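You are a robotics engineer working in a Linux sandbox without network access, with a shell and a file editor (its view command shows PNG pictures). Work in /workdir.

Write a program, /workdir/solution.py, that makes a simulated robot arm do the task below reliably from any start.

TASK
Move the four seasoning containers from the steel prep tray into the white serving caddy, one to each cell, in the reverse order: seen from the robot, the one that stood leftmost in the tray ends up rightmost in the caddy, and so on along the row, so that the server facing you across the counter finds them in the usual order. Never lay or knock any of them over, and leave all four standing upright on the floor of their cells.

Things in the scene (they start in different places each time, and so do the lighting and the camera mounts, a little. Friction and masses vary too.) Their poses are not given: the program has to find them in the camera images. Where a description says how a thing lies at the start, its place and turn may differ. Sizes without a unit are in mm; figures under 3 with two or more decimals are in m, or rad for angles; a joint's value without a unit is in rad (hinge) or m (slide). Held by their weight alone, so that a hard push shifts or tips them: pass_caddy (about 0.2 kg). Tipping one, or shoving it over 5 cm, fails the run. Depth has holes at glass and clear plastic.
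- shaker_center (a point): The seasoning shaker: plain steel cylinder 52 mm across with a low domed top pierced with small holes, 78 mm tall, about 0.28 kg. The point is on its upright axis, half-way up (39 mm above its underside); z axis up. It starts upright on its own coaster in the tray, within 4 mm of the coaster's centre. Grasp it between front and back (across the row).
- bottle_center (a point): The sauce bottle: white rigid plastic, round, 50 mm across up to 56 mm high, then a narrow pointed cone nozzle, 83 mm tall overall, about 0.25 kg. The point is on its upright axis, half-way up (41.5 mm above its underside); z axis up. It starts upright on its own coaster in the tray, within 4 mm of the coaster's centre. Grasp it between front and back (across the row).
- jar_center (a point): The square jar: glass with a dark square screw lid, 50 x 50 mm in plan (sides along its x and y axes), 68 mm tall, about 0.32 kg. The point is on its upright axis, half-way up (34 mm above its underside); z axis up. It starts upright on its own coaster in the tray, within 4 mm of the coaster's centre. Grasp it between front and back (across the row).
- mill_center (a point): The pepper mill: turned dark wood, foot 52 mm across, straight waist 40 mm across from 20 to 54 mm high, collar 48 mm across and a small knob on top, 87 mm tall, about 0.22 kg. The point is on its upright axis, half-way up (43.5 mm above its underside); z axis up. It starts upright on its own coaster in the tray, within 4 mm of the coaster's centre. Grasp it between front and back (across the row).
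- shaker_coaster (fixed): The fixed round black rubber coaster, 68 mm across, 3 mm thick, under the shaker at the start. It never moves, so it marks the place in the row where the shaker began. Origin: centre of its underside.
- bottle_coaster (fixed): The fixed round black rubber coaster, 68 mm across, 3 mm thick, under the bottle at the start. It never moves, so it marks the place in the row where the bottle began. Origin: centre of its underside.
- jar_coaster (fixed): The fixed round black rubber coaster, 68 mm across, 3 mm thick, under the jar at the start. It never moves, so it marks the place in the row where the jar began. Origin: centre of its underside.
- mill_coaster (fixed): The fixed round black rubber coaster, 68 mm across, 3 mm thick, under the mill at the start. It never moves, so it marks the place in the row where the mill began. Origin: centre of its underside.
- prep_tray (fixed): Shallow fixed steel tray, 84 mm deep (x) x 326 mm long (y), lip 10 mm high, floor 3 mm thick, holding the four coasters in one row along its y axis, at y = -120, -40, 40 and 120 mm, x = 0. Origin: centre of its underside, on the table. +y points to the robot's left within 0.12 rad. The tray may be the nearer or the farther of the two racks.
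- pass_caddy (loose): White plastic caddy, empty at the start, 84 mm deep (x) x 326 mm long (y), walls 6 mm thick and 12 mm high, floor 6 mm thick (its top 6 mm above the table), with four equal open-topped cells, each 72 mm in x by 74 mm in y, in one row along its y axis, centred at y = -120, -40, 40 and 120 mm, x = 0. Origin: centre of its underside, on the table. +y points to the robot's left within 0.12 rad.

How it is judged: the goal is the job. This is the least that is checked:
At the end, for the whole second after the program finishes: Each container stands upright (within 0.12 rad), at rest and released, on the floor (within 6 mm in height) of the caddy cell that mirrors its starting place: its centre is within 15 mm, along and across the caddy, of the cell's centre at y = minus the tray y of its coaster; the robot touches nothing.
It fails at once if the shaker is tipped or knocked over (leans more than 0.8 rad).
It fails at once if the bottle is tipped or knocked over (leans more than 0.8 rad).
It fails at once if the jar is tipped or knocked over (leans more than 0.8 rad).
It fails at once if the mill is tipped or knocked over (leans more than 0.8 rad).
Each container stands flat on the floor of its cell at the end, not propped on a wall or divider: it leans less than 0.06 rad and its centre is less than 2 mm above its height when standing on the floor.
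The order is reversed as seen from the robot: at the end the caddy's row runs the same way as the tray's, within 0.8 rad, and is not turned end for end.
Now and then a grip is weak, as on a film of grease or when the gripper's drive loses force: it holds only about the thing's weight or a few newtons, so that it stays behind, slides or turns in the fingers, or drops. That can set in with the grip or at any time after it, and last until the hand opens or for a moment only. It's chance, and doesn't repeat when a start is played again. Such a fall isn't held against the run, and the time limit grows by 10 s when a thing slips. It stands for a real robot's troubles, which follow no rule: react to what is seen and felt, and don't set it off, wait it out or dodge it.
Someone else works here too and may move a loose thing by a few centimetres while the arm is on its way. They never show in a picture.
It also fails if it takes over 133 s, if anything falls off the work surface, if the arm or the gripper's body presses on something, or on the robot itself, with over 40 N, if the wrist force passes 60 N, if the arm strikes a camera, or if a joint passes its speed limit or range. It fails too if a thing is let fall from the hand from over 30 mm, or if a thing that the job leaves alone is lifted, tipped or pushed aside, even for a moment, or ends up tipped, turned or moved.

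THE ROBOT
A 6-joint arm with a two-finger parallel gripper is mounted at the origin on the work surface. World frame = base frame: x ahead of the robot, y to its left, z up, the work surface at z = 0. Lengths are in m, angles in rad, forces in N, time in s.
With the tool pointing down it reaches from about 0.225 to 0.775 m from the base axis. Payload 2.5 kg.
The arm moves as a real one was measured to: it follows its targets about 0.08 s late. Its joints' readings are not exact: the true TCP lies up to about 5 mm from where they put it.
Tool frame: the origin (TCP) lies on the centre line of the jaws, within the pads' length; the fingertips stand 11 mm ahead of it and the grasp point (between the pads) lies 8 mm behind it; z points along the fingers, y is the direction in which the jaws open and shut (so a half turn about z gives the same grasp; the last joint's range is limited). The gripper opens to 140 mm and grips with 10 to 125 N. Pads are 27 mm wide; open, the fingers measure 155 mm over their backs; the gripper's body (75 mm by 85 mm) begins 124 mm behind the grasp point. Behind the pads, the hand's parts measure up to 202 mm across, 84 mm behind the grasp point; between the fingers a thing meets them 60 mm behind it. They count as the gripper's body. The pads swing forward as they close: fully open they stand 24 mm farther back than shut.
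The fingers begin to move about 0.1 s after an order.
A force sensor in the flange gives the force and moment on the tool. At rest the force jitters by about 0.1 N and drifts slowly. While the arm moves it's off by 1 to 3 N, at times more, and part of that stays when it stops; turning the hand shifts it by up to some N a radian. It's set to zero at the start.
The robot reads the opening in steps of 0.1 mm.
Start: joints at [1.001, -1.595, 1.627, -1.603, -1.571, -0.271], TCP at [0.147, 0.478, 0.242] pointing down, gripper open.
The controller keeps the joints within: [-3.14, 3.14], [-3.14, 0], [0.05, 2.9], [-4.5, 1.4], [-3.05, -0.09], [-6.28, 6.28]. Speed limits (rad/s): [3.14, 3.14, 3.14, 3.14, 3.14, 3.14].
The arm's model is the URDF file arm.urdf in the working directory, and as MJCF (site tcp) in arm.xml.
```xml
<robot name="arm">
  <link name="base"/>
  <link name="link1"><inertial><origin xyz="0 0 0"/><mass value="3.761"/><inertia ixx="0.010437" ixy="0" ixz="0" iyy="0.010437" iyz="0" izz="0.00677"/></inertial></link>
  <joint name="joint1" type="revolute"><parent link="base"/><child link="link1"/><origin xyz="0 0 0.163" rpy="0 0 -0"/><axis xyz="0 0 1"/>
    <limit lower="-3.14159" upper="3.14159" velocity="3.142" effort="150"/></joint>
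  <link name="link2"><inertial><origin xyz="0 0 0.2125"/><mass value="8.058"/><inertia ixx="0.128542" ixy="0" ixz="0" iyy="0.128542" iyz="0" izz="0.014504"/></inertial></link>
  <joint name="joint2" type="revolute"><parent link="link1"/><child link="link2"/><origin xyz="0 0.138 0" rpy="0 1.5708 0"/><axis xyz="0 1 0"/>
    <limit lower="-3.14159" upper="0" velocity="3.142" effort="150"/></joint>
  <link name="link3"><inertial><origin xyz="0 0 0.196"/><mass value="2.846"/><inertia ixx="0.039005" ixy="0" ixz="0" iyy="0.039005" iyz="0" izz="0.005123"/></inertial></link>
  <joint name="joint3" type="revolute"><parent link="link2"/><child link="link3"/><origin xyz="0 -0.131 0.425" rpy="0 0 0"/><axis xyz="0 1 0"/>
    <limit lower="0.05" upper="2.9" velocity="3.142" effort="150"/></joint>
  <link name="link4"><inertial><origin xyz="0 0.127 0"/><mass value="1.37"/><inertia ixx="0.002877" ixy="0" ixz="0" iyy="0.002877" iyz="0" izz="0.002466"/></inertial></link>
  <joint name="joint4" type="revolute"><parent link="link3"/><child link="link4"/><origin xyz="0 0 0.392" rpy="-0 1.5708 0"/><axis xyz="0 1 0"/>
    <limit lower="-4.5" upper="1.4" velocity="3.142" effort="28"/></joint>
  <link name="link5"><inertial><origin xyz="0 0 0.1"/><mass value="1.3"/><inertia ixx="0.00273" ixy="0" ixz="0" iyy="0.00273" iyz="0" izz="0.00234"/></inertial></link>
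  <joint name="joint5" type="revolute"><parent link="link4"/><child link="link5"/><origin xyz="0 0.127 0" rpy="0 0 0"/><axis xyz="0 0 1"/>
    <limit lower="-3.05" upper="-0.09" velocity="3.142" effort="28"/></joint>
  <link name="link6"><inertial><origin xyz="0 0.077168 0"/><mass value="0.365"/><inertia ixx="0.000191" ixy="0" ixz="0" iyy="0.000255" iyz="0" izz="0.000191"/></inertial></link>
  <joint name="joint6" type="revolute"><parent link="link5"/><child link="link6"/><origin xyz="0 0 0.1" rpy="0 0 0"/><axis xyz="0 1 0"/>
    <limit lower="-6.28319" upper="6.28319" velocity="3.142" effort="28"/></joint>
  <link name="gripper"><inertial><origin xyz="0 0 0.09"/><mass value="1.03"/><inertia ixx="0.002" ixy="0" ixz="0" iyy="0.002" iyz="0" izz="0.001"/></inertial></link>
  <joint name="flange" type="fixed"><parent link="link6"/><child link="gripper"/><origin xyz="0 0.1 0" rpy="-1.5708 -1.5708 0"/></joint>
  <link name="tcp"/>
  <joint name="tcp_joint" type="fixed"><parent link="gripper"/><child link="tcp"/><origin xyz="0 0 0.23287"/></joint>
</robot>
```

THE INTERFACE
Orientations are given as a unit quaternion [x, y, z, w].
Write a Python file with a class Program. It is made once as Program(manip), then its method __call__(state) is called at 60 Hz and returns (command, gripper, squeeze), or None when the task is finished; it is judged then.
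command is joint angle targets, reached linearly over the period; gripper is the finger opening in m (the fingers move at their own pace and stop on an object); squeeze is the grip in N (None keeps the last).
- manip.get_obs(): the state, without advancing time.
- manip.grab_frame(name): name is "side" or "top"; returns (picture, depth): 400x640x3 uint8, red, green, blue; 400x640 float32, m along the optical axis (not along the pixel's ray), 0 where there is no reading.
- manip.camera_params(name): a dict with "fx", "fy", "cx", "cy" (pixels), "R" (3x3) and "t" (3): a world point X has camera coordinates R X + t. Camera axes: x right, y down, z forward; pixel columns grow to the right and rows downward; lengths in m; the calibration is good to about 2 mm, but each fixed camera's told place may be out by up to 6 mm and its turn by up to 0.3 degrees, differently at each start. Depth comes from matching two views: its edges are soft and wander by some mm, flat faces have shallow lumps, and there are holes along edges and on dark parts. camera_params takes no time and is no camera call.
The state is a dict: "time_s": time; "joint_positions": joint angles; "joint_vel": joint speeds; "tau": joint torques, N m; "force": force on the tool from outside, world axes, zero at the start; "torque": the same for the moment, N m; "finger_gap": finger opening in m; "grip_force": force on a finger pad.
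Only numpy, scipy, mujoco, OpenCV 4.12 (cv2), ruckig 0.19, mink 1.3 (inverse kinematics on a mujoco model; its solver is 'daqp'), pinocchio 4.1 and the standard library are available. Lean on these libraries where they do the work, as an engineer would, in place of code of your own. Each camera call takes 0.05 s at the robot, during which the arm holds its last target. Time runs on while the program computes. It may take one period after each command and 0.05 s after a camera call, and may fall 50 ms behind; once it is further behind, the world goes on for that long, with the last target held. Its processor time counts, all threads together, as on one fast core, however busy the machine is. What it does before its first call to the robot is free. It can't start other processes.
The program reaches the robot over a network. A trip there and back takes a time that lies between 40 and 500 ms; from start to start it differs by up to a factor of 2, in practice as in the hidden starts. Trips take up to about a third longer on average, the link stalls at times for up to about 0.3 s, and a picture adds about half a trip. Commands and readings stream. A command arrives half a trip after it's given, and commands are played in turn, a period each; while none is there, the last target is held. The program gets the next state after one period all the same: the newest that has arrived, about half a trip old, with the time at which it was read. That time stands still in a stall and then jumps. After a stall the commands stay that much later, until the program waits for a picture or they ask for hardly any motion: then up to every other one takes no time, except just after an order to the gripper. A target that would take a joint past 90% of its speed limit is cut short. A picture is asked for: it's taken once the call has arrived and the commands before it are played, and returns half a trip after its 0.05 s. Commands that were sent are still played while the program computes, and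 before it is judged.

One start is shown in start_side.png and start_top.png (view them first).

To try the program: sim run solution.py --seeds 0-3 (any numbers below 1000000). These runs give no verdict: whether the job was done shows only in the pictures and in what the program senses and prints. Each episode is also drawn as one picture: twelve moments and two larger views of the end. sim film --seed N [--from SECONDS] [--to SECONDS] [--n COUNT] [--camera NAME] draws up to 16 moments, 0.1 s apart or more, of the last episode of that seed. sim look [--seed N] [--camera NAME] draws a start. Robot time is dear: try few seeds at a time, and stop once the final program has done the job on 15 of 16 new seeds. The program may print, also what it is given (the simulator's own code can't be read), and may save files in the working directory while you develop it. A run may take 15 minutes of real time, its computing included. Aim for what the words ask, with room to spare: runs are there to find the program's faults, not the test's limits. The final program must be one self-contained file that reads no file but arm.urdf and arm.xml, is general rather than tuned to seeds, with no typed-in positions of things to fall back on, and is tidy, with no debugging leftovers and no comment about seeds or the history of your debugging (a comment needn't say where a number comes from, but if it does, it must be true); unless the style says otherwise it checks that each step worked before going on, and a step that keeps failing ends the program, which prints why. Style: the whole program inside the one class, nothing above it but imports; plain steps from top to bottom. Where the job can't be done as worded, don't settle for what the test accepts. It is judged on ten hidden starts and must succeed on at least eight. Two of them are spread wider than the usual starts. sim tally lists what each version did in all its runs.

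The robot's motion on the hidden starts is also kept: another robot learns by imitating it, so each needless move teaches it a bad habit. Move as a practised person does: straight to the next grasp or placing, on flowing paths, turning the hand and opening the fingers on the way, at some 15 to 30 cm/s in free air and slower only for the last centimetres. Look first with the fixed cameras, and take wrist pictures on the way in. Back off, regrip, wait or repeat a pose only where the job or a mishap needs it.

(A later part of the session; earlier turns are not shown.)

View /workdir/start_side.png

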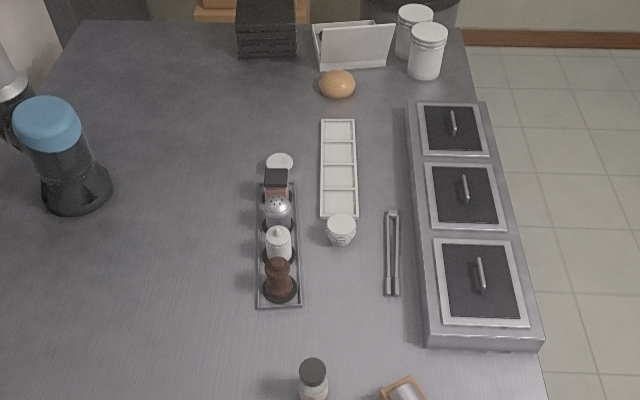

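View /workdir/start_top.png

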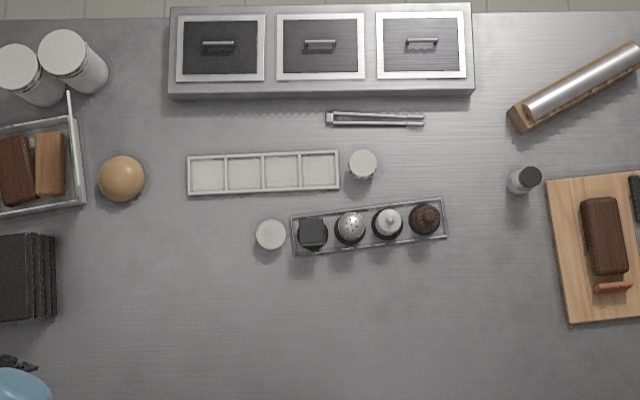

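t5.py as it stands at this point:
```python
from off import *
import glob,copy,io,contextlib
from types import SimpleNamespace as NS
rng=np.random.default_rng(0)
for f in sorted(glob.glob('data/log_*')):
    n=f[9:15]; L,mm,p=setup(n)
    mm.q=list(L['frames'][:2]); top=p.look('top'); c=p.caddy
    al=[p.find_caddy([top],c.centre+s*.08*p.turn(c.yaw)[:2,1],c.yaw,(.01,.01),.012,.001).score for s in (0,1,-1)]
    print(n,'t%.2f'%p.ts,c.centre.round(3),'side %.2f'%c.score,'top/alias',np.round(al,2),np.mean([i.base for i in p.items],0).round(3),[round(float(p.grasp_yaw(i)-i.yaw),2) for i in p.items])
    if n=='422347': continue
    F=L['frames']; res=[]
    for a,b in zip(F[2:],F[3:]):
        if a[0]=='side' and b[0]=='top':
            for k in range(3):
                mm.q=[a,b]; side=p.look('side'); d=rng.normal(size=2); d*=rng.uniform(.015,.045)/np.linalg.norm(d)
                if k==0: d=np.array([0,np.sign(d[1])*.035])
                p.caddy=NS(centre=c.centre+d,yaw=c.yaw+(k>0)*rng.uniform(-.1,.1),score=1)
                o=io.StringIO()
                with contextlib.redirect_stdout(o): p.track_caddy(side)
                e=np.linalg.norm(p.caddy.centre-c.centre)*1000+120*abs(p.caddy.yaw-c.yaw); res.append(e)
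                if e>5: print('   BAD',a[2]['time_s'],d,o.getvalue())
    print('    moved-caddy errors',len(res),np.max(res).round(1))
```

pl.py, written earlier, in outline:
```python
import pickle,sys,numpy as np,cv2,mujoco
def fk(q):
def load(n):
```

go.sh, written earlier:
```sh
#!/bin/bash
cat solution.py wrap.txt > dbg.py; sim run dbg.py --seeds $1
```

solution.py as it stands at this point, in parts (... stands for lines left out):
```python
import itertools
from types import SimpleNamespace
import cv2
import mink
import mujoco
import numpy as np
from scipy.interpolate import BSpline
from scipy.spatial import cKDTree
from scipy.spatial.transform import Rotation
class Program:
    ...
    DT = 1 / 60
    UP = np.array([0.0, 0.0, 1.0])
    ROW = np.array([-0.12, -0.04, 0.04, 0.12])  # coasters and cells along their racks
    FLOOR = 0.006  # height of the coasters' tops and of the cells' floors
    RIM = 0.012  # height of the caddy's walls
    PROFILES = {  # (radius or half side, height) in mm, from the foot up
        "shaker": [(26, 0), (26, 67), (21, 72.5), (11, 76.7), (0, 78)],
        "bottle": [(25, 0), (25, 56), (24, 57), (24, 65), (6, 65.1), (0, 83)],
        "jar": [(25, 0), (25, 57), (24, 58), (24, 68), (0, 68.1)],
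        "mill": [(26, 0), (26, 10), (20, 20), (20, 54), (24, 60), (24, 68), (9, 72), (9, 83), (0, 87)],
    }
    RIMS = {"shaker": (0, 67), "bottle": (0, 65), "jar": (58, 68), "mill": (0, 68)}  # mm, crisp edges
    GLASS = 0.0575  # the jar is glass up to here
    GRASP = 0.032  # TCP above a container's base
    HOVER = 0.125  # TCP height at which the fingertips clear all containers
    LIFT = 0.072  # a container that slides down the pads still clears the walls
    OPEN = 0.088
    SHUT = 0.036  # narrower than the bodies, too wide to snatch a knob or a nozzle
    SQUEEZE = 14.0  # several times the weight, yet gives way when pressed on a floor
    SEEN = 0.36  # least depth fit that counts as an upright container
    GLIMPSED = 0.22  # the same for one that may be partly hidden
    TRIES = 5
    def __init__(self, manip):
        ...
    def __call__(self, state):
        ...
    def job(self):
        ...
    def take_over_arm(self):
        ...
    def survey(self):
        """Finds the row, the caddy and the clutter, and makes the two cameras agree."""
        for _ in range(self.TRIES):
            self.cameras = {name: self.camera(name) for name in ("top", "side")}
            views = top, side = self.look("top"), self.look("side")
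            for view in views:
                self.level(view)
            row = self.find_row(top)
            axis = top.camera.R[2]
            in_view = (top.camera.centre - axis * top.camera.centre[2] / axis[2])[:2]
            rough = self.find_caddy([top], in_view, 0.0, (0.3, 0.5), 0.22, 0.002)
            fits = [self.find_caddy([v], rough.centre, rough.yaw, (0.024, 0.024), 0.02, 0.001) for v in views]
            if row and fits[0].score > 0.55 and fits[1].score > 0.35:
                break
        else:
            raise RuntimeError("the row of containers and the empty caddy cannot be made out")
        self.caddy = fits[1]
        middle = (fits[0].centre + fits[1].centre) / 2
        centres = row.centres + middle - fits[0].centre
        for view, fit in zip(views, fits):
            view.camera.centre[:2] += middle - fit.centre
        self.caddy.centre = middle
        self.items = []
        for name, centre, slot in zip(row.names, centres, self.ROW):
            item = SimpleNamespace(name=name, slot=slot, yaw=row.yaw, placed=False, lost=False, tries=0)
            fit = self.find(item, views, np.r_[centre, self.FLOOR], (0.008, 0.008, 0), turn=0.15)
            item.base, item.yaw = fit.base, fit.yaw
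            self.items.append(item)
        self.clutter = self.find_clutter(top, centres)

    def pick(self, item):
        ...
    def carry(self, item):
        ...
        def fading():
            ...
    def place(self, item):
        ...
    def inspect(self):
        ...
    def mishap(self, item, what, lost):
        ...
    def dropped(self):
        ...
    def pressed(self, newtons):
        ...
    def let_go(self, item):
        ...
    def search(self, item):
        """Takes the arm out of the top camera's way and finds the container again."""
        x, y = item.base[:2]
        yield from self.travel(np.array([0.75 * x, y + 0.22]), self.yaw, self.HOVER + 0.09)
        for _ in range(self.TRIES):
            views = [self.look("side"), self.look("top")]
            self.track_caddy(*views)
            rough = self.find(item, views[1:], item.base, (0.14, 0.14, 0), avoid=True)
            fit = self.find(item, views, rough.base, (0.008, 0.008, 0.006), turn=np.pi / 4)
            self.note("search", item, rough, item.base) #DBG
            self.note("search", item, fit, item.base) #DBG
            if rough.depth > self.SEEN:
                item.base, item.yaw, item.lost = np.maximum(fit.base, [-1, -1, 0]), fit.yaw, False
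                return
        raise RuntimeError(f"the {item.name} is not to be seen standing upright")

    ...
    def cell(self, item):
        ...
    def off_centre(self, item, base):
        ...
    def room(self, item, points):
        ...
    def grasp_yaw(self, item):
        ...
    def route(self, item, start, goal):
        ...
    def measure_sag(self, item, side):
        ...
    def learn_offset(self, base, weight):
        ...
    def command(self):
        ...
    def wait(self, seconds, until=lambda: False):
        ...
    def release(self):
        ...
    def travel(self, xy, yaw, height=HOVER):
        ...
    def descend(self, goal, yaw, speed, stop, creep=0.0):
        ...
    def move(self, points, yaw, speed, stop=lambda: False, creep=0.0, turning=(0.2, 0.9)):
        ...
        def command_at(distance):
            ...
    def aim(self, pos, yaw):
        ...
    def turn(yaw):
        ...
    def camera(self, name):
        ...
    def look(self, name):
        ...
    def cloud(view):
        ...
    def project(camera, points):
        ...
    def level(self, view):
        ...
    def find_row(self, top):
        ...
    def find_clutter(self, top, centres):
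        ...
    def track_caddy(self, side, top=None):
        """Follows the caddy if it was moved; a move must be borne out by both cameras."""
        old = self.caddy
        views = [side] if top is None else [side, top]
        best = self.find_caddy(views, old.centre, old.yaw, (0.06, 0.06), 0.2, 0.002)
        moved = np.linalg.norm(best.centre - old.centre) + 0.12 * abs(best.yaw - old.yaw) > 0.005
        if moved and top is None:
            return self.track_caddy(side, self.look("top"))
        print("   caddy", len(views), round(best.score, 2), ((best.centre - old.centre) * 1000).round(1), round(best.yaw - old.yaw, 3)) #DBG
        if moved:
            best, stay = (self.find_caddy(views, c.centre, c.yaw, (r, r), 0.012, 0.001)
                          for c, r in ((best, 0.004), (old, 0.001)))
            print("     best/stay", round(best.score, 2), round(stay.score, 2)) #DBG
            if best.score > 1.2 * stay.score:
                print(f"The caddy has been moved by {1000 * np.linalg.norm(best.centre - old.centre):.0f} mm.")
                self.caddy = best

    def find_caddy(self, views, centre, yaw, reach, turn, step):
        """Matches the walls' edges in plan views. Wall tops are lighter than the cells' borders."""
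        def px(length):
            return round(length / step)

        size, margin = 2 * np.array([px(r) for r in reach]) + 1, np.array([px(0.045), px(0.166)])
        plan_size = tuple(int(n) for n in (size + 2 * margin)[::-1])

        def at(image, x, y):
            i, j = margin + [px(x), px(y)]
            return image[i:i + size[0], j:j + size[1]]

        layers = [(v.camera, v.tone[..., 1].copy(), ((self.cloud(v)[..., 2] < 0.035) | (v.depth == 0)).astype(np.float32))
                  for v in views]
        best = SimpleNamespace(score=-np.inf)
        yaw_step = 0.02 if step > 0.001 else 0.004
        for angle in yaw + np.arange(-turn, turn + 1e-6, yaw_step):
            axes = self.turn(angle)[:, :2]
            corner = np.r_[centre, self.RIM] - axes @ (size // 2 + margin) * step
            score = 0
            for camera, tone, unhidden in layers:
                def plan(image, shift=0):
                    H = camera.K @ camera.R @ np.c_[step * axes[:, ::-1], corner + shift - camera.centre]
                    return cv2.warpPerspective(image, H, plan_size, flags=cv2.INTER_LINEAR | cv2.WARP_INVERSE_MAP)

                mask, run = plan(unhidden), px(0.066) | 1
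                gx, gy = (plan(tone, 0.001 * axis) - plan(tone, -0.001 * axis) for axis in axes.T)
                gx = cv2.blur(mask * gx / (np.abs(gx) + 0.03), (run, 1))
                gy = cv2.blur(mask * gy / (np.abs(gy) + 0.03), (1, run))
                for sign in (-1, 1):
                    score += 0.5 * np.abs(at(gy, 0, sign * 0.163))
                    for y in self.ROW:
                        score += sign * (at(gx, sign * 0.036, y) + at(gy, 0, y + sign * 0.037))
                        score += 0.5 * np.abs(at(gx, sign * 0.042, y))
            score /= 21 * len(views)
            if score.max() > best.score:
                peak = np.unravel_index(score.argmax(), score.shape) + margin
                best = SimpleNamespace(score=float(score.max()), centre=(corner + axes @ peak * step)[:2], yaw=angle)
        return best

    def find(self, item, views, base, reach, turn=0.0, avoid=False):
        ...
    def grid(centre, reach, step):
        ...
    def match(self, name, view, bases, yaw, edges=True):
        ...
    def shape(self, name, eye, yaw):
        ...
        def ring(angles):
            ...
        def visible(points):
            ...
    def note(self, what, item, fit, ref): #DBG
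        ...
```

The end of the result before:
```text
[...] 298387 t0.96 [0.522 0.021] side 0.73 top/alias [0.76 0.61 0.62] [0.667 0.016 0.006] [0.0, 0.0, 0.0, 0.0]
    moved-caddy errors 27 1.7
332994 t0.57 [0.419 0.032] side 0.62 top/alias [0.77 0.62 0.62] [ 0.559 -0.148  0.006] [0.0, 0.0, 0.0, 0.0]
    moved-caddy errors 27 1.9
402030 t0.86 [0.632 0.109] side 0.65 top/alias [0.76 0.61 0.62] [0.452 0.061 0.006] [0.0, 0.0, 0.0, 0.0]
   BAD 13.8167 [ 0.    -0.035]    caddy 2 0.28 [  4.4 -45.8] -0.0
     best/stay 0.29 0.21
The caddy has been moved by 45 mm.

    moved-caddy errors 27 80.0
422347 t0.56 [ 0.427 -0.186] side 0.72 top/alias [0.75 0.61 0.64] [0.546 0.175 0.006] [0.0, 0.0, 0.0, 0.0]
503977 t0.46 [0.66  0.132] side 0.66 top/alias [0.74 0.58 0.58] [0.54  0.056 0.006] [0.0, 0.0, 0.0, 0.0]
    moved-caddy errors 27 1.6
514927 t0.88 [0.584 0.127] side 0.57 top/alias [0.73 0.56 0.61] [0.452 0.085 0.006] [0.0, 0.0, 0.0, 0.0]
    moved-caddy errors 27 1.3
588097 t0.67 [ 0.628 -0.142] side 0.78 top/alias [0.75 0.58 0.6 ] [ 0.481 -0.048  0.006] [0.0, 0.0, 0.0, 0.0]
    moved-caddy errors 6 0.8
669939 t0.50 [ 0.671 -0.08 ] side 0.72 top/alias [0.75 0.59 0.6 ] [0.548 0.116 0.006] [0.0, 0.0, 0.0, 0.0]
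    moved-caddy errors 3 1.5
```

```bash
cd /workdir; python3 - <<'E'
s=open('solution.py').read()
def rep(a,b):
    global s
    assert s.count(a)==1,a
    s=s.replace(a,b)
a=s.index("                mask, run = plan(unhidden)"); b=s.index("            score /= 21")
s=s[:a]+'''                mask, run = plan(unhidden), px(0.066) | 1
                slopes = (plan(tone, 0.001 * axis) - plan(tone, -0.001 * axis) for axis in axes.T)
                gx, gy = ({sign: cv2.blur(mask * (sign * g / (np.abs(g) + 0.03) - 0.3), window) for sign in (-1, 1)}
                          for g, window in zip(slopes, ((run, 1), (1, run))))
                any_x, any_y = np.maximum(*gx.values()), np.maximum(*gy.values())
                for sign in (-1, 1):
                    score += 2 * at(any_y, 0, sign * 0.163)
                    for y in self.ROW:
                        score += at(gx[sign], sign * 0.036, y) + at(gy[sign], 0, y + sign * 0.037)
                        score += 0.5 * at(any_x, sign * 0.042, y)
'''+s[b:]
rep("score /= 21","score /= 24")
rep('''"""Matches the walls' edges in plan views. Wall tops are lighter than the cells' borders."""''','''"""Matches the walls' edges in plan views of the pictures.

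        Wall tops are lighter than the cells' borders, but glare can make the counter
        lighter still. An edge that should be in sight and is not counts against a pose.
        """''')
rep("fits[0].score > 0.55 and fits[1].score > 0.35","fits[0].score > 0.28 and fits[1].score > 0.12")
rep("best.score > 1.2 * stay.score","best.score > stay.score + 0.04")
open('solution.py','w').write(s)
E
sed -i 's/range(3)/range(5)/; s/if k==0: d=.*/if k<2: d=np.array([0,(2*k-1)*.04])/' t5.py; OMP_NUM_THREADS=1 python3 t5.py; OMP_NUM_THREADS=1 python3 off.py | grep caddy | tr '\n' ' '
```

```text
182633 t0.81 [0.644 0.12 ] side 0.35 top/alias [0.45 0.25 0.3 ] [ 0.504 -0.006  0.006] [0.0, 0.0, 0.0, 0.0]
    moved-caddy errors 5 1.0
198841 t0.58 [0.432 0.115] side 0.36 top/alias [0.47 0.31 0.27] [0.604 0.088 0.006] [0.0, 0.0, 0.0, 0.0]
    moved-caddy errors 45 1.7
218691 t1.09 [ 0.41  -0.133] side 0.34 top/alias [0.48 0.28 0.33] [ 0.539 -0.005  0.006] [0.0, 0.0, 0.0, 0.0]
    moved-caddy errors 10 2.1
227581 t0.57 [0.642 0.001] side 0.31 top/alias [0.45 0.26 0.29] [0.454 0.068 0.006] [0.0, 0.0, 0.0, 0.0]
    moved-caddy errors 10 1.9
280472 t0.64 [0.629 0.053] side 0.39 top/alias [0.45 0.25 0.26] [ 0.473 -0.101  0.006] [0.0, 0.0, 0.0, 0.0]
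    moved-caddy errors 45 1.8
298387 t1.01 [0.522 0.021] side 0.44 top/alias [0.47 0.29 0.31] [0.667 0.016 0.006] [0.0, 0.0, 0.0, 0.0]
    moved-caddy errors 45 1.9
332994 t1.08 [0.419 0.032] side 0.33 top/alias [0.48 0.29 0.32] [ 0.559 -0.148  0.006] [0.0, 0.0, 0.0, 0.0]
    moved-caddy errors 45 1.7
402030 t1.09 [0.632 0.109] side 0.35 top/alias [0.48 0.31 0.31] [0.452 0.061 0.006] [0.0, 0.0, 0.0, 0.0]
    moved-caddy errors 45 2.4
422347 t0.63 [ 0.427 -0.186] side 0.43 top/alias [0.47 0.28 0.34] [0.546 0.175 0.006] [0.0, 0.0, 0.0, 0.0]
503977 t0.54 [0.66  0.132] side 0.34 top/alias [0.46 0.26 0.28] [0.54  0.056 0.006] [0.0, 0.0, 0.0, 0.0]
    moved-caddy errors 45 1.2
514927 t1.07 [0.584 0.126] side 0.27 top/alias [0.43 0.24 0.29] [0.453 0.084 0.006] [0.0, 0.0, 0.0, 0.0]
    moved-caddy errors 45 1.8
588097 t0.98 [ 0.628 -0.142] side 0.49 top/alias [0.47 0.26 0.3 ] [ 0.481 -0.048  0.006] [0.0, 0.0, 0.0, 0.0]
    moved-caddy errors 10 1.3
669939 t0.97 [ 0.671 -0.08 ] side 0.42 top/alias [0.47 0.26 0.31] [0.548 0.116 0.006] [0.0, 0.0, 0.0, 0.0]
    moved-caddy errors 5 1.6
   caddy 2 0.27 [0. 0.] -0.0    caddy 2 0.21 [0. 0.] -0.0    caddy 2 0.23 [0. 0.] -0.0    caddy 2 0.17 [0. 0.] -0.0    caddy 2 0.22 [0. 0.] -0.0    caddy 2 0.18 [0. 0.] -0.0    caddy 2 0.19 [0. 0.] -0.0    caddy 2 0.14 [0. 0.] -0.0    caddy 2 0.13 [0. 0.] -0.0    caddy 2 0.15 [0. 0.] -0.0    caddy 2 0.29 [0. 0.] -0.0    caddy 2 0.25 [0. 0.] -0.0    caddy 2 0.26 [0. 0.] -0.0    caddy 2 0.18 [0. 0.] -0.0    caddy 2 0.22 [0. 0.] -0.0    caddy 2 0.25 [0. 0.] -0.0    caddy 2 0.14 [0. 0.] -0.0    caddy 2 0.17 [0. 0.] -0.0    caddy 2 0.15 [0. 0.] -0.0    caddy 2 0.22 [0. 0.] -0.0    caddy 2 0.25 [0. 0.] -0.0    caddy 2 0.28 [0. 0.] -0.0    caddy 2 0.24 [0. 0.] -0.0    caddy 2 0.2 [0. 0.] -0.0    caddy 2 0.23 [0. 0.] -0.0    caddy 2 0.25 [0. 0.] -0.0    caddy 2 0.18 [0. 0.] -0.0    caddy 2 0.14 [0. 0.] -0.0    caddy 2 0.16 [0. 0.] -0.0    caddy 2 0.22 [0. 0.] -0.0
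```

```bash
cd /workdir; sed -i 's/fits\[0\].score > 0.28/fits[0].score > 0.3/' solution.py; cat > inj.txt <<'E'

_B2=Program
class Program(_B2):
    drop=0; done=None
    def carry(s,item):
        if s.done is None: s.done={}; s.rng=np.random.default_rng(int(abs(s.caddy.centre[1])*1e5))
        g=_B2.carry(s,item); a=item.base[:2].copy(); b=s.cell(item)[:2]; fr=s.rng.uniform(.25,.95)
        while True:
            try: r=next(g)
            except StopIteration as e: return e.value
            if item.name not in s.done and np.linalg.norm(s.pos[:2]-b)<(1-fr)*np.linalg.norm(a-b):
                s.done[item.name]=1; s.drop=12; print('INJECT',item.name,round(fr,2),s.state['time_s'])
            yield r
    def __call__(s,st):
        r=_B2.__call__(s,st)
        if s.drop and r: s.drop-=1; r=(r[0],s.gripped_gap+.003,r[2])
        return r
E
cat solution.py wrap.txt inj.txt > dbg2.py; sim run dbg2.py --seeds 12-14 | grep -v -E "caddy [12]|route|final"
```

```text
seed 12: ran (11.62 s, 1.94 s of it while the program computed)
  peaks (forces smoothed over 0.04 s; joint_speed as a share of its limit): {'wrist_N': 8.81, 'joint_speed': 0.31}
  printed:
    LOG 422347
      3.3 hover bottle [-1.  0.  0.] d 0.67 s 0.84 yaw 0.05 off 0.0
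    INJECT bottle 0.46 5.4083
    The bottle slipped out of the hand (6.2 s).
         best/stay 0.42 -0.35
    The caddy has been moved by 5 mm.
      7.9 search bottle [  81. -125.    0.] d 0.24 s 0.33 yaw 0.05 off 0.0
      7.9 search bottle [  83.  -117.    -6.5] d 0.34 s 0.31 yaw 0.05 off 0.0
      8.7 search bottle [  86. -144.    0.] d 0.20 s 0.29 yaw 0.05 off 0.0
      8.7 search bottle [  88.5 -154.    -6.5] d 0.32 s 0.32 yaw 0.05 off 0.0
      9.3 search bottle [ 111. -139.    0.] d 0.15 s 0.26 yaw 0.05 off 0.0
      9.3 search bottle [  95.5 -151.5   -5. ] d 0.32 s 0.25 yaw 0.05 off 0.0
      9.8 search bottle [  99. -135.    0.] d 0.13 s 0.24 yaw 0.05 off 0.0
      9.8 search bottle [ 104.5 -135.5   -6.5] d 0.22 s 0.24 yaw 0.05 off 0.0
     10.1 search bottle [ 105. -135.    0.] d 0.13 s 0.27 yaw 0.05 off 0.0
     10.1 search bottle [ 104.  -135.5   -6.5] d 0.23 s 0.24 yaw 0.05 off 0.0
    Stopping: the bottle is not to be seen standing upright.
seed 13: ran (12.51 s, 1.81 s of it while the program computed)
  peaks (forces smoothed over 0.04 s; joint_speed as a share of its limit): {'wrist_N': 7.3, 'joint_speed': 0.34}
  printed:
    LOG 227581
      3.6 hover shaker [1. 0. 0.] d 0.68 s 0.87 yaw -0.04 off 0.0
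    INJECT shaker 0.7 6.1333
    The shaker slipped out of the hand (6.9 s).
         best/stay 0.31 -0.06
    The caddy has been moved by 5 mm.
      9.0 search shaker [-5. 13.  0.] d 0.32 s 0.35 yaw -0.04 off 0.0
      9.0 search shaker [-12.  16.  -2.] d 0.42 s 0.42 yaw -0.04 off 0.0
      9.5 search shaker [-13.  12.   0.] d 0.32 s 0.30 yaw -0.04 off 0.0
      9.5 search shaker [-19.5  15.   -2. ] d 0.42 s 0.42 yaw -0.04 off 0.0
     10.0 search shaker [-13.  11.   0.] d 0.35 s 0.30 yaw -0.04 off 0.0
     10.0 search shaker [-21.   15.5  -2. ] d 0.40 s 0.41 yaw -0.04 off 0.0
     10.6 search shaker [-15.  11.   0.] d 0.33 s 0.31 yaw -0.04 off 0.0
     10.6 search shaker [-22.   18.5  -3.5] d 0.38 s 0.41 yaw -0.04 off 0.0
     11.0 search shaker [-141.  145.    0.] d 0.31 s 0.44 yaw -0.04 off 0.0
     11.0 search shaker [-156.5  135.5   -5. ] d 0.32 s 0.34 yaw -0.04 off 0.0
    Stopping: the shaker is not to be seen standing upright.
seed 14: ran (27.48 s, 4.33 s of it while the program computed)
  peaks (forces smoothed over 0.04 s; joint_speed as a share of its limit): {'wrist_N': 34.66, 'joint_speed': 0.31}
  printed:
    LOG 516805
      4.1 hover shaker [0. 0. 0.] d 0.76 s 0.71 yaw 0.10 off 0.0
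    INJECT shaker 0.35 6.3417
    The shaker slipped out of the hand (7.1 s).
      8.9 search shaker [-12. -62.   0.] d 0.45 s 0.58 yaw 0.10 off 0.0
      8.9 search shaker [-11.  -62.5   1.5] d 0.67 s 0.54 yaw 0.10 off 0.0
     10.9 hover shaker [6. 3. 0.] d 0.60 s 0.52 yaw 0.10 off 0.0
     13.7 held shaker [-7.   1.5 -4. ] d 0.61 s 0.58 yaw 0.06 off 0.0
       contact 0.1 sag 4.0
     15.5 released shaker [0. 1. 0.] d 0.62 s 0.59 yaw 0.06 off -3.5
     17.2 hover jar [ 0. -1.  0.] d 0.64 s 0.82 yaw 0.17 off -3.5
    INJECT jar 0.48 19.3
    The jar slipped out of the hand (20.0 s).
     21.8 search jar [-65. -38.   0.] d 0.22 s 0.36 yaw 0.17 off -3.5
     21.8 search jar [-77.5 -40.5  -2. ] d 0.31 s 0.32 yaw 0.92 off -3.5
     22.7 search jar [-66. -39.   0.] d 0.22 s 0.37 yaw 0.17 off -3.5
     22.7 search jar [-80. -43.  -5.] d 0.31 s 0.31 yaw 0.92 off -3.5
     23.6 search jar [-66. -40.   0.] d 0.22 s 0.36 yaw 0.17 off -3.5
     23.6 search jar [-77. -41.  -2.] d 0.31 s 0.31 yaw 0.92 off -3.5
     24.6 search jar [-66. -38.   0.] d 0.22 s 0.37 yaw 0.17 off -3.5
     24.6 search jar [-77.  -40.5  -3.5] d 0.31 s 0.32 yaw 0.92 off -3.5
     25.6 search jar [-73. -39.   0.] d 0.24 s 0.30 yaw 0.17 off -3.5
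     25.6 search jar [-78.  -40.5  -3.5] d 0.31 s 0.32 yaw 0.92 off -3.5
    Stopping: the jar is not to be seen standing upright.
seed 12 drawn, picture: /workdir/pics/film_26_12.png
seed 13 drawn, picture: /workdir/pics/film_26_13.png
seed 14 drawn, picture: /workdir/pics/film_26_14.png
3 run
```

```bash
cd /workdir; python3 - <<'E'
from pl import *
rows=[]
for n in ('422347','227581','516805'):
    L=load(n); F=L['frames']; s,t=F[-2],F[-1]; c=L['cam']['top']
    v,u=np.mgrid[:400,:640]; dep=t[3][1]; z=((np.stack([(u-c['cx'])/c['fx']*dep,(v-c['cy'])/c['fy']*dep,dep],-1)-c['t'])@c['R'])[...,2]
    h=cv2.applyColorMap(np.clip((z+0.01)/0.1*255,0,255).astype('u1'),cv2.COLORMAP_TURBO); h[dep==0]=0
    rows.append(np.hstack([s[3][0][80:380,170:450,::-1],t[3][0][50:350,110:530,::-1],h[50:350,110:530]]))
cv2.imwrite('m.png',cv2.resize(np.vstack(rows),None,fx=1.6,fy=1.6,interpolation=cv2.INTER_CUBIC))
E
sim film --seed 13 --from 6.1 --to 7.2 --n 12 --camera side
```

View /workdir/m.png

View /workdir/pics/part_2_13.png

```text
picture: /workdir/pics/part_2_13.png
```

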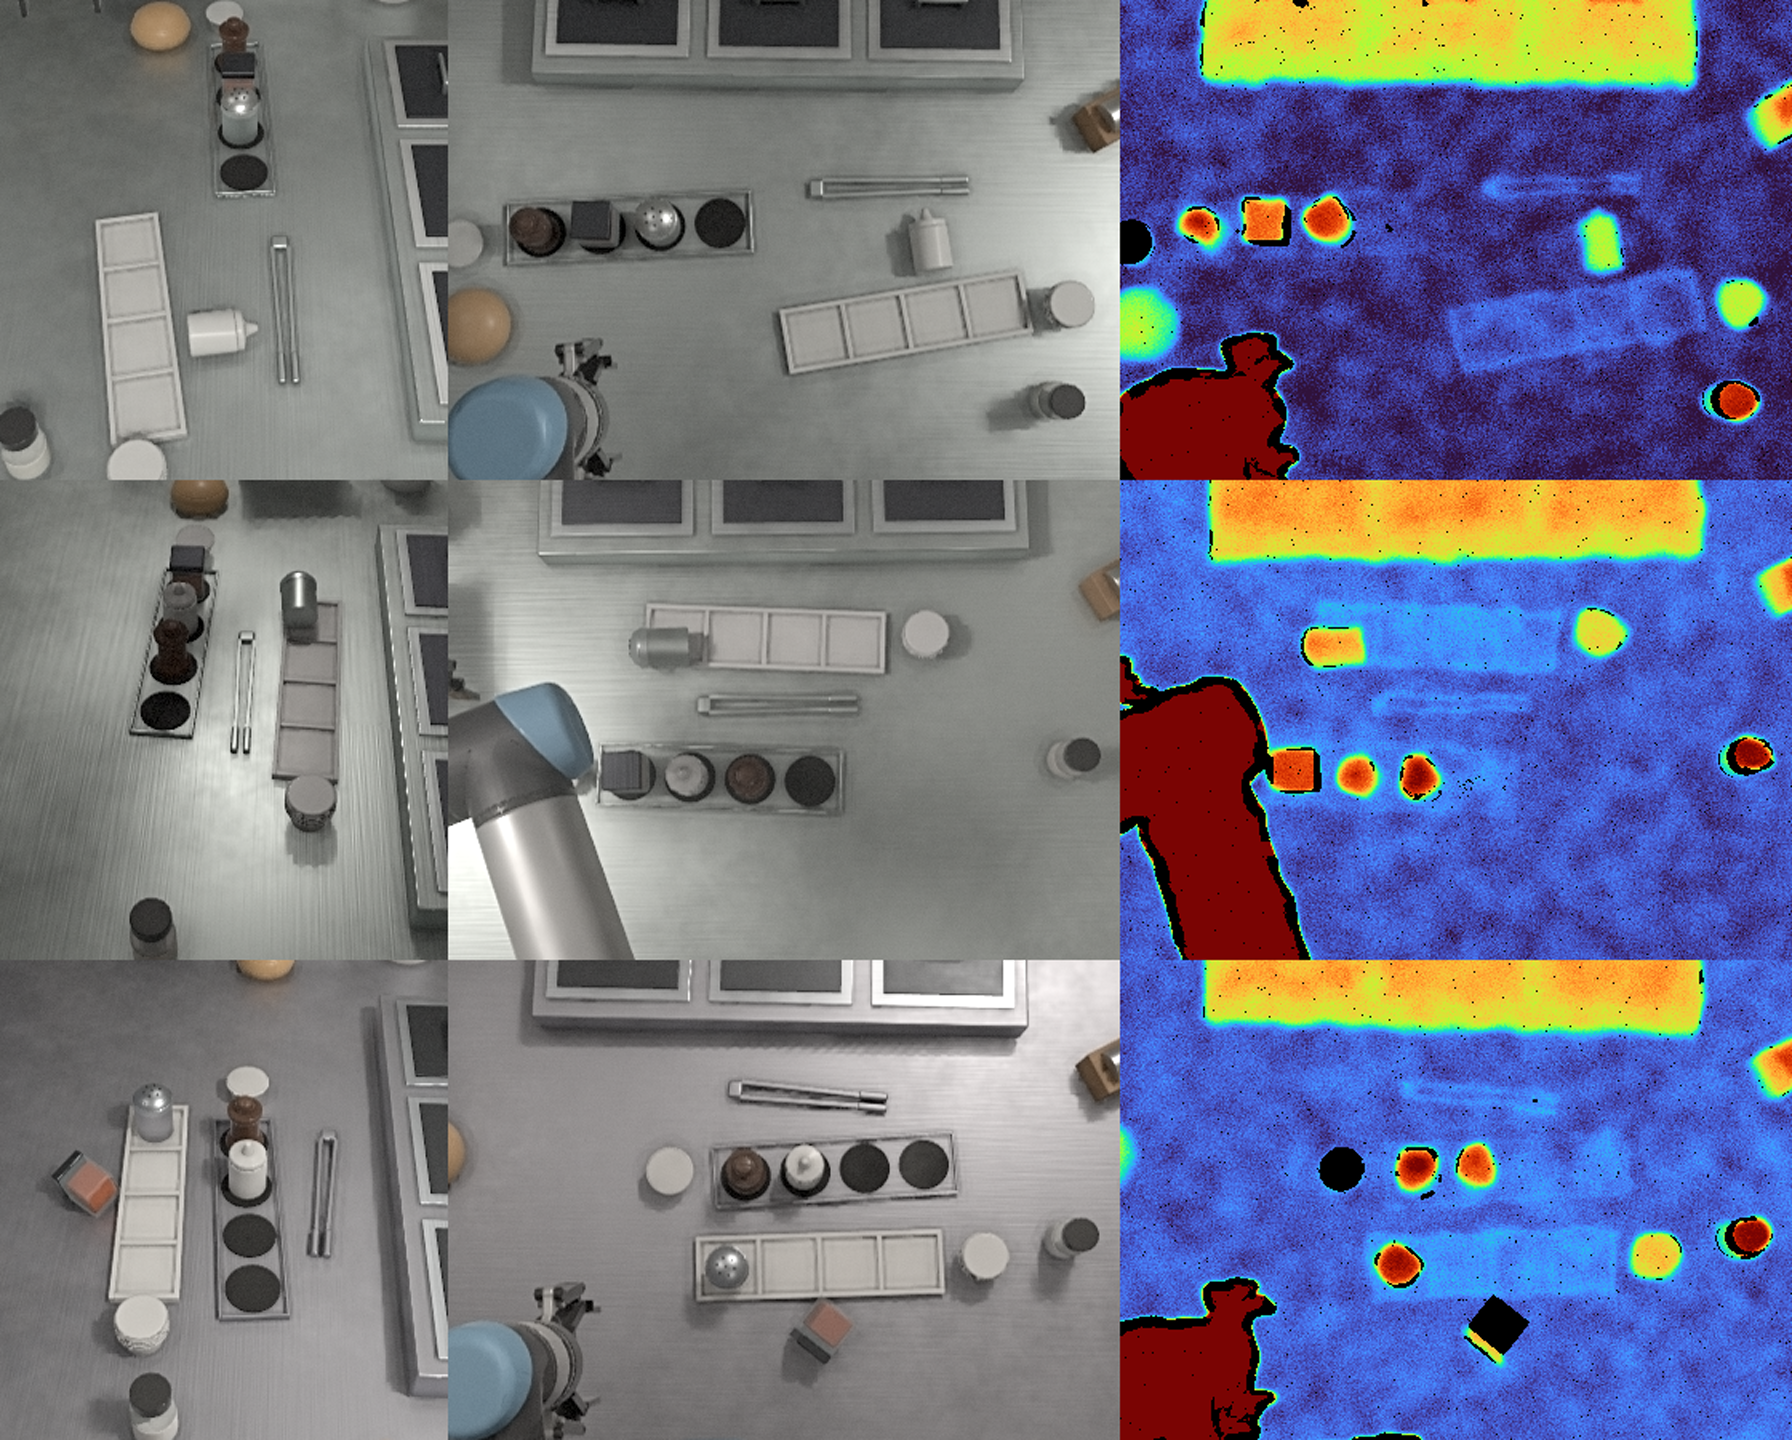

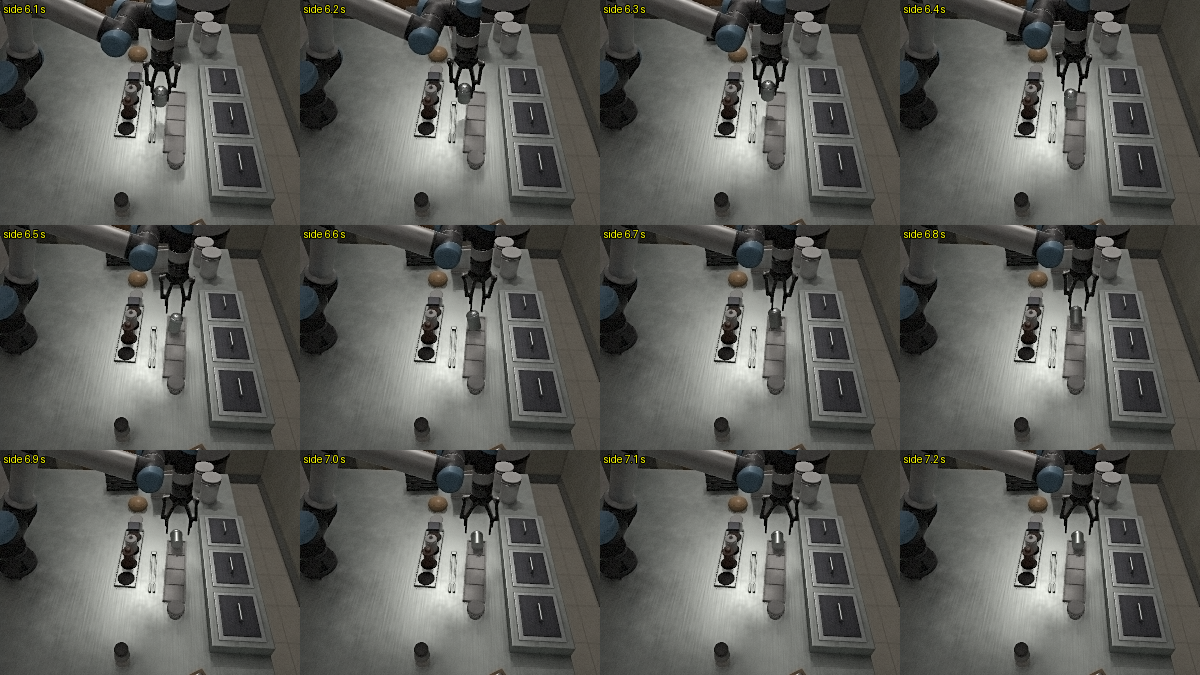

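```bash
cd /workdir; sed -i 's/if rough.depth > self.SEEN:/if rough.depth > self.SEEN and fit.depth > self.SEEN + 0.1:/' solution.py
cat > summ.sh <<'E'
#!/bin/bash
./go.sh $1 > out_$1.txt; grep -v -E "caddy [12]|route|final|hover|held|released|drawn" out_$1.txt | awk '/contact/{printf "%s/%s ",$2,$4; next}{print}'
E
chmod +x summ.sh; ./summ.sh 20-27
```

```text
seed 20: ran (38.18 s, 1.06 s of it while the program computed)
  peaks (forces smoothed over 0.04 s; joint_speed as a share of its limit): {'wrist_N': 29.83, 'joint_speed': 0.27}
  printed:
    LOG 546155
-0.6/4.0 -1.1/0.0     The bottle was put back, as the grip faded (21.6 s).
    The bottle stayed behind (24.3 s).
-1.1/0.5 -1.3/0.0     All four containers stand in their cells.
seed 21: ran (31.68 s, 1.04 s of it while the program computed)
  peaks (forces smoothed over 0.04 s; joint_speed as a share of its limit): {'wrist_N': 36.44, 'joint_speed': 0.25}
  printed:
    LOG 371533
-1.2/1.5 -0.5/0.0 -0.9/1.0 -1.3/0.0     All four containers stand in their cells.
seed 22: ran (32.56 s, 1.28 s of it while the program computed)
  peaks (forces smoothed over 0.04 s; joint_speed as a share of its limit): {'wrist_N': 31.0, 'joint_speed': 0.27}
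  printed:
    LOG 179234
-1.3/0.0 -0.9/1.5 -1.3/0.0 -1.3/0.0     All four containers stand in their cells.
seed 23: ran (30.52 s, 0.82 s of it while the program computed)
  peaks (forces smoothed over 0.04 s; joint_speed as a share of its limit): {'wrist_N': 16.4, 'joint_speed': 0.3}
  printed:
    LOG 458704
-1.8/0.0 -1.4/1.5 -1.3/0.0 -1.5/2.5     All four containers stand in their cells.
seed 24: ran (33.12 s, 1.34 s of it while the program computed)
  peaks (forces smoothed over 0.04 s; joint_speed as a share of its limit): {'wrist_N': 35.84, 'joint_speed': 0.27}
  printed:
    LOG 230661
-0.4/2.5 -1.3/0.0 -0.6/1.0 -0.9/1.5     All four containers stand in their cells.
seed 25: ran (31.77 s, 1.27 s of it while the program computed)
  peaks (forces smoothed over 0.04 s; joint_speed as a share of its limit): {'wrist_N': 18.97, 'joint_speed': 0.34}
  printed:
    LOG 251869
-2.3/0.0 -1.5/2.5 -1.5/2.5 -1.8/0.0     All four containers stand in their cells.
seed 26: ran (39.53 s, 0.97 s of it while the program computed)
  peaks (forces smoothed over 0.04 s; joint_speed as a share of its limit): {'wrist_N': 30.14, 'joint_speed': 0.4}
  printed:
    LOG 363499
-1.6/3.0     The jar stayed behind (12.4 s).
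    The jar was put back, as the grip faded (15.2 s).
-1.8/0.0 -2.0/0.0 -3.3/0.0     All four containers stand in their cells.
seed 27: ran (31.47 s, 1.14 s of it while the program computed)
  peaks (forces smoothed over 0.04 s; joint_speed as a share of its limit): {'wrist_N': 30.24, 'joint_speed': 0.29}
  printed:
    LOG 359994
-1.1/1.0 -1.3/3.0 4.3/5.0 -1.6/0.0     All four containers stand in their cells.
8 run
```

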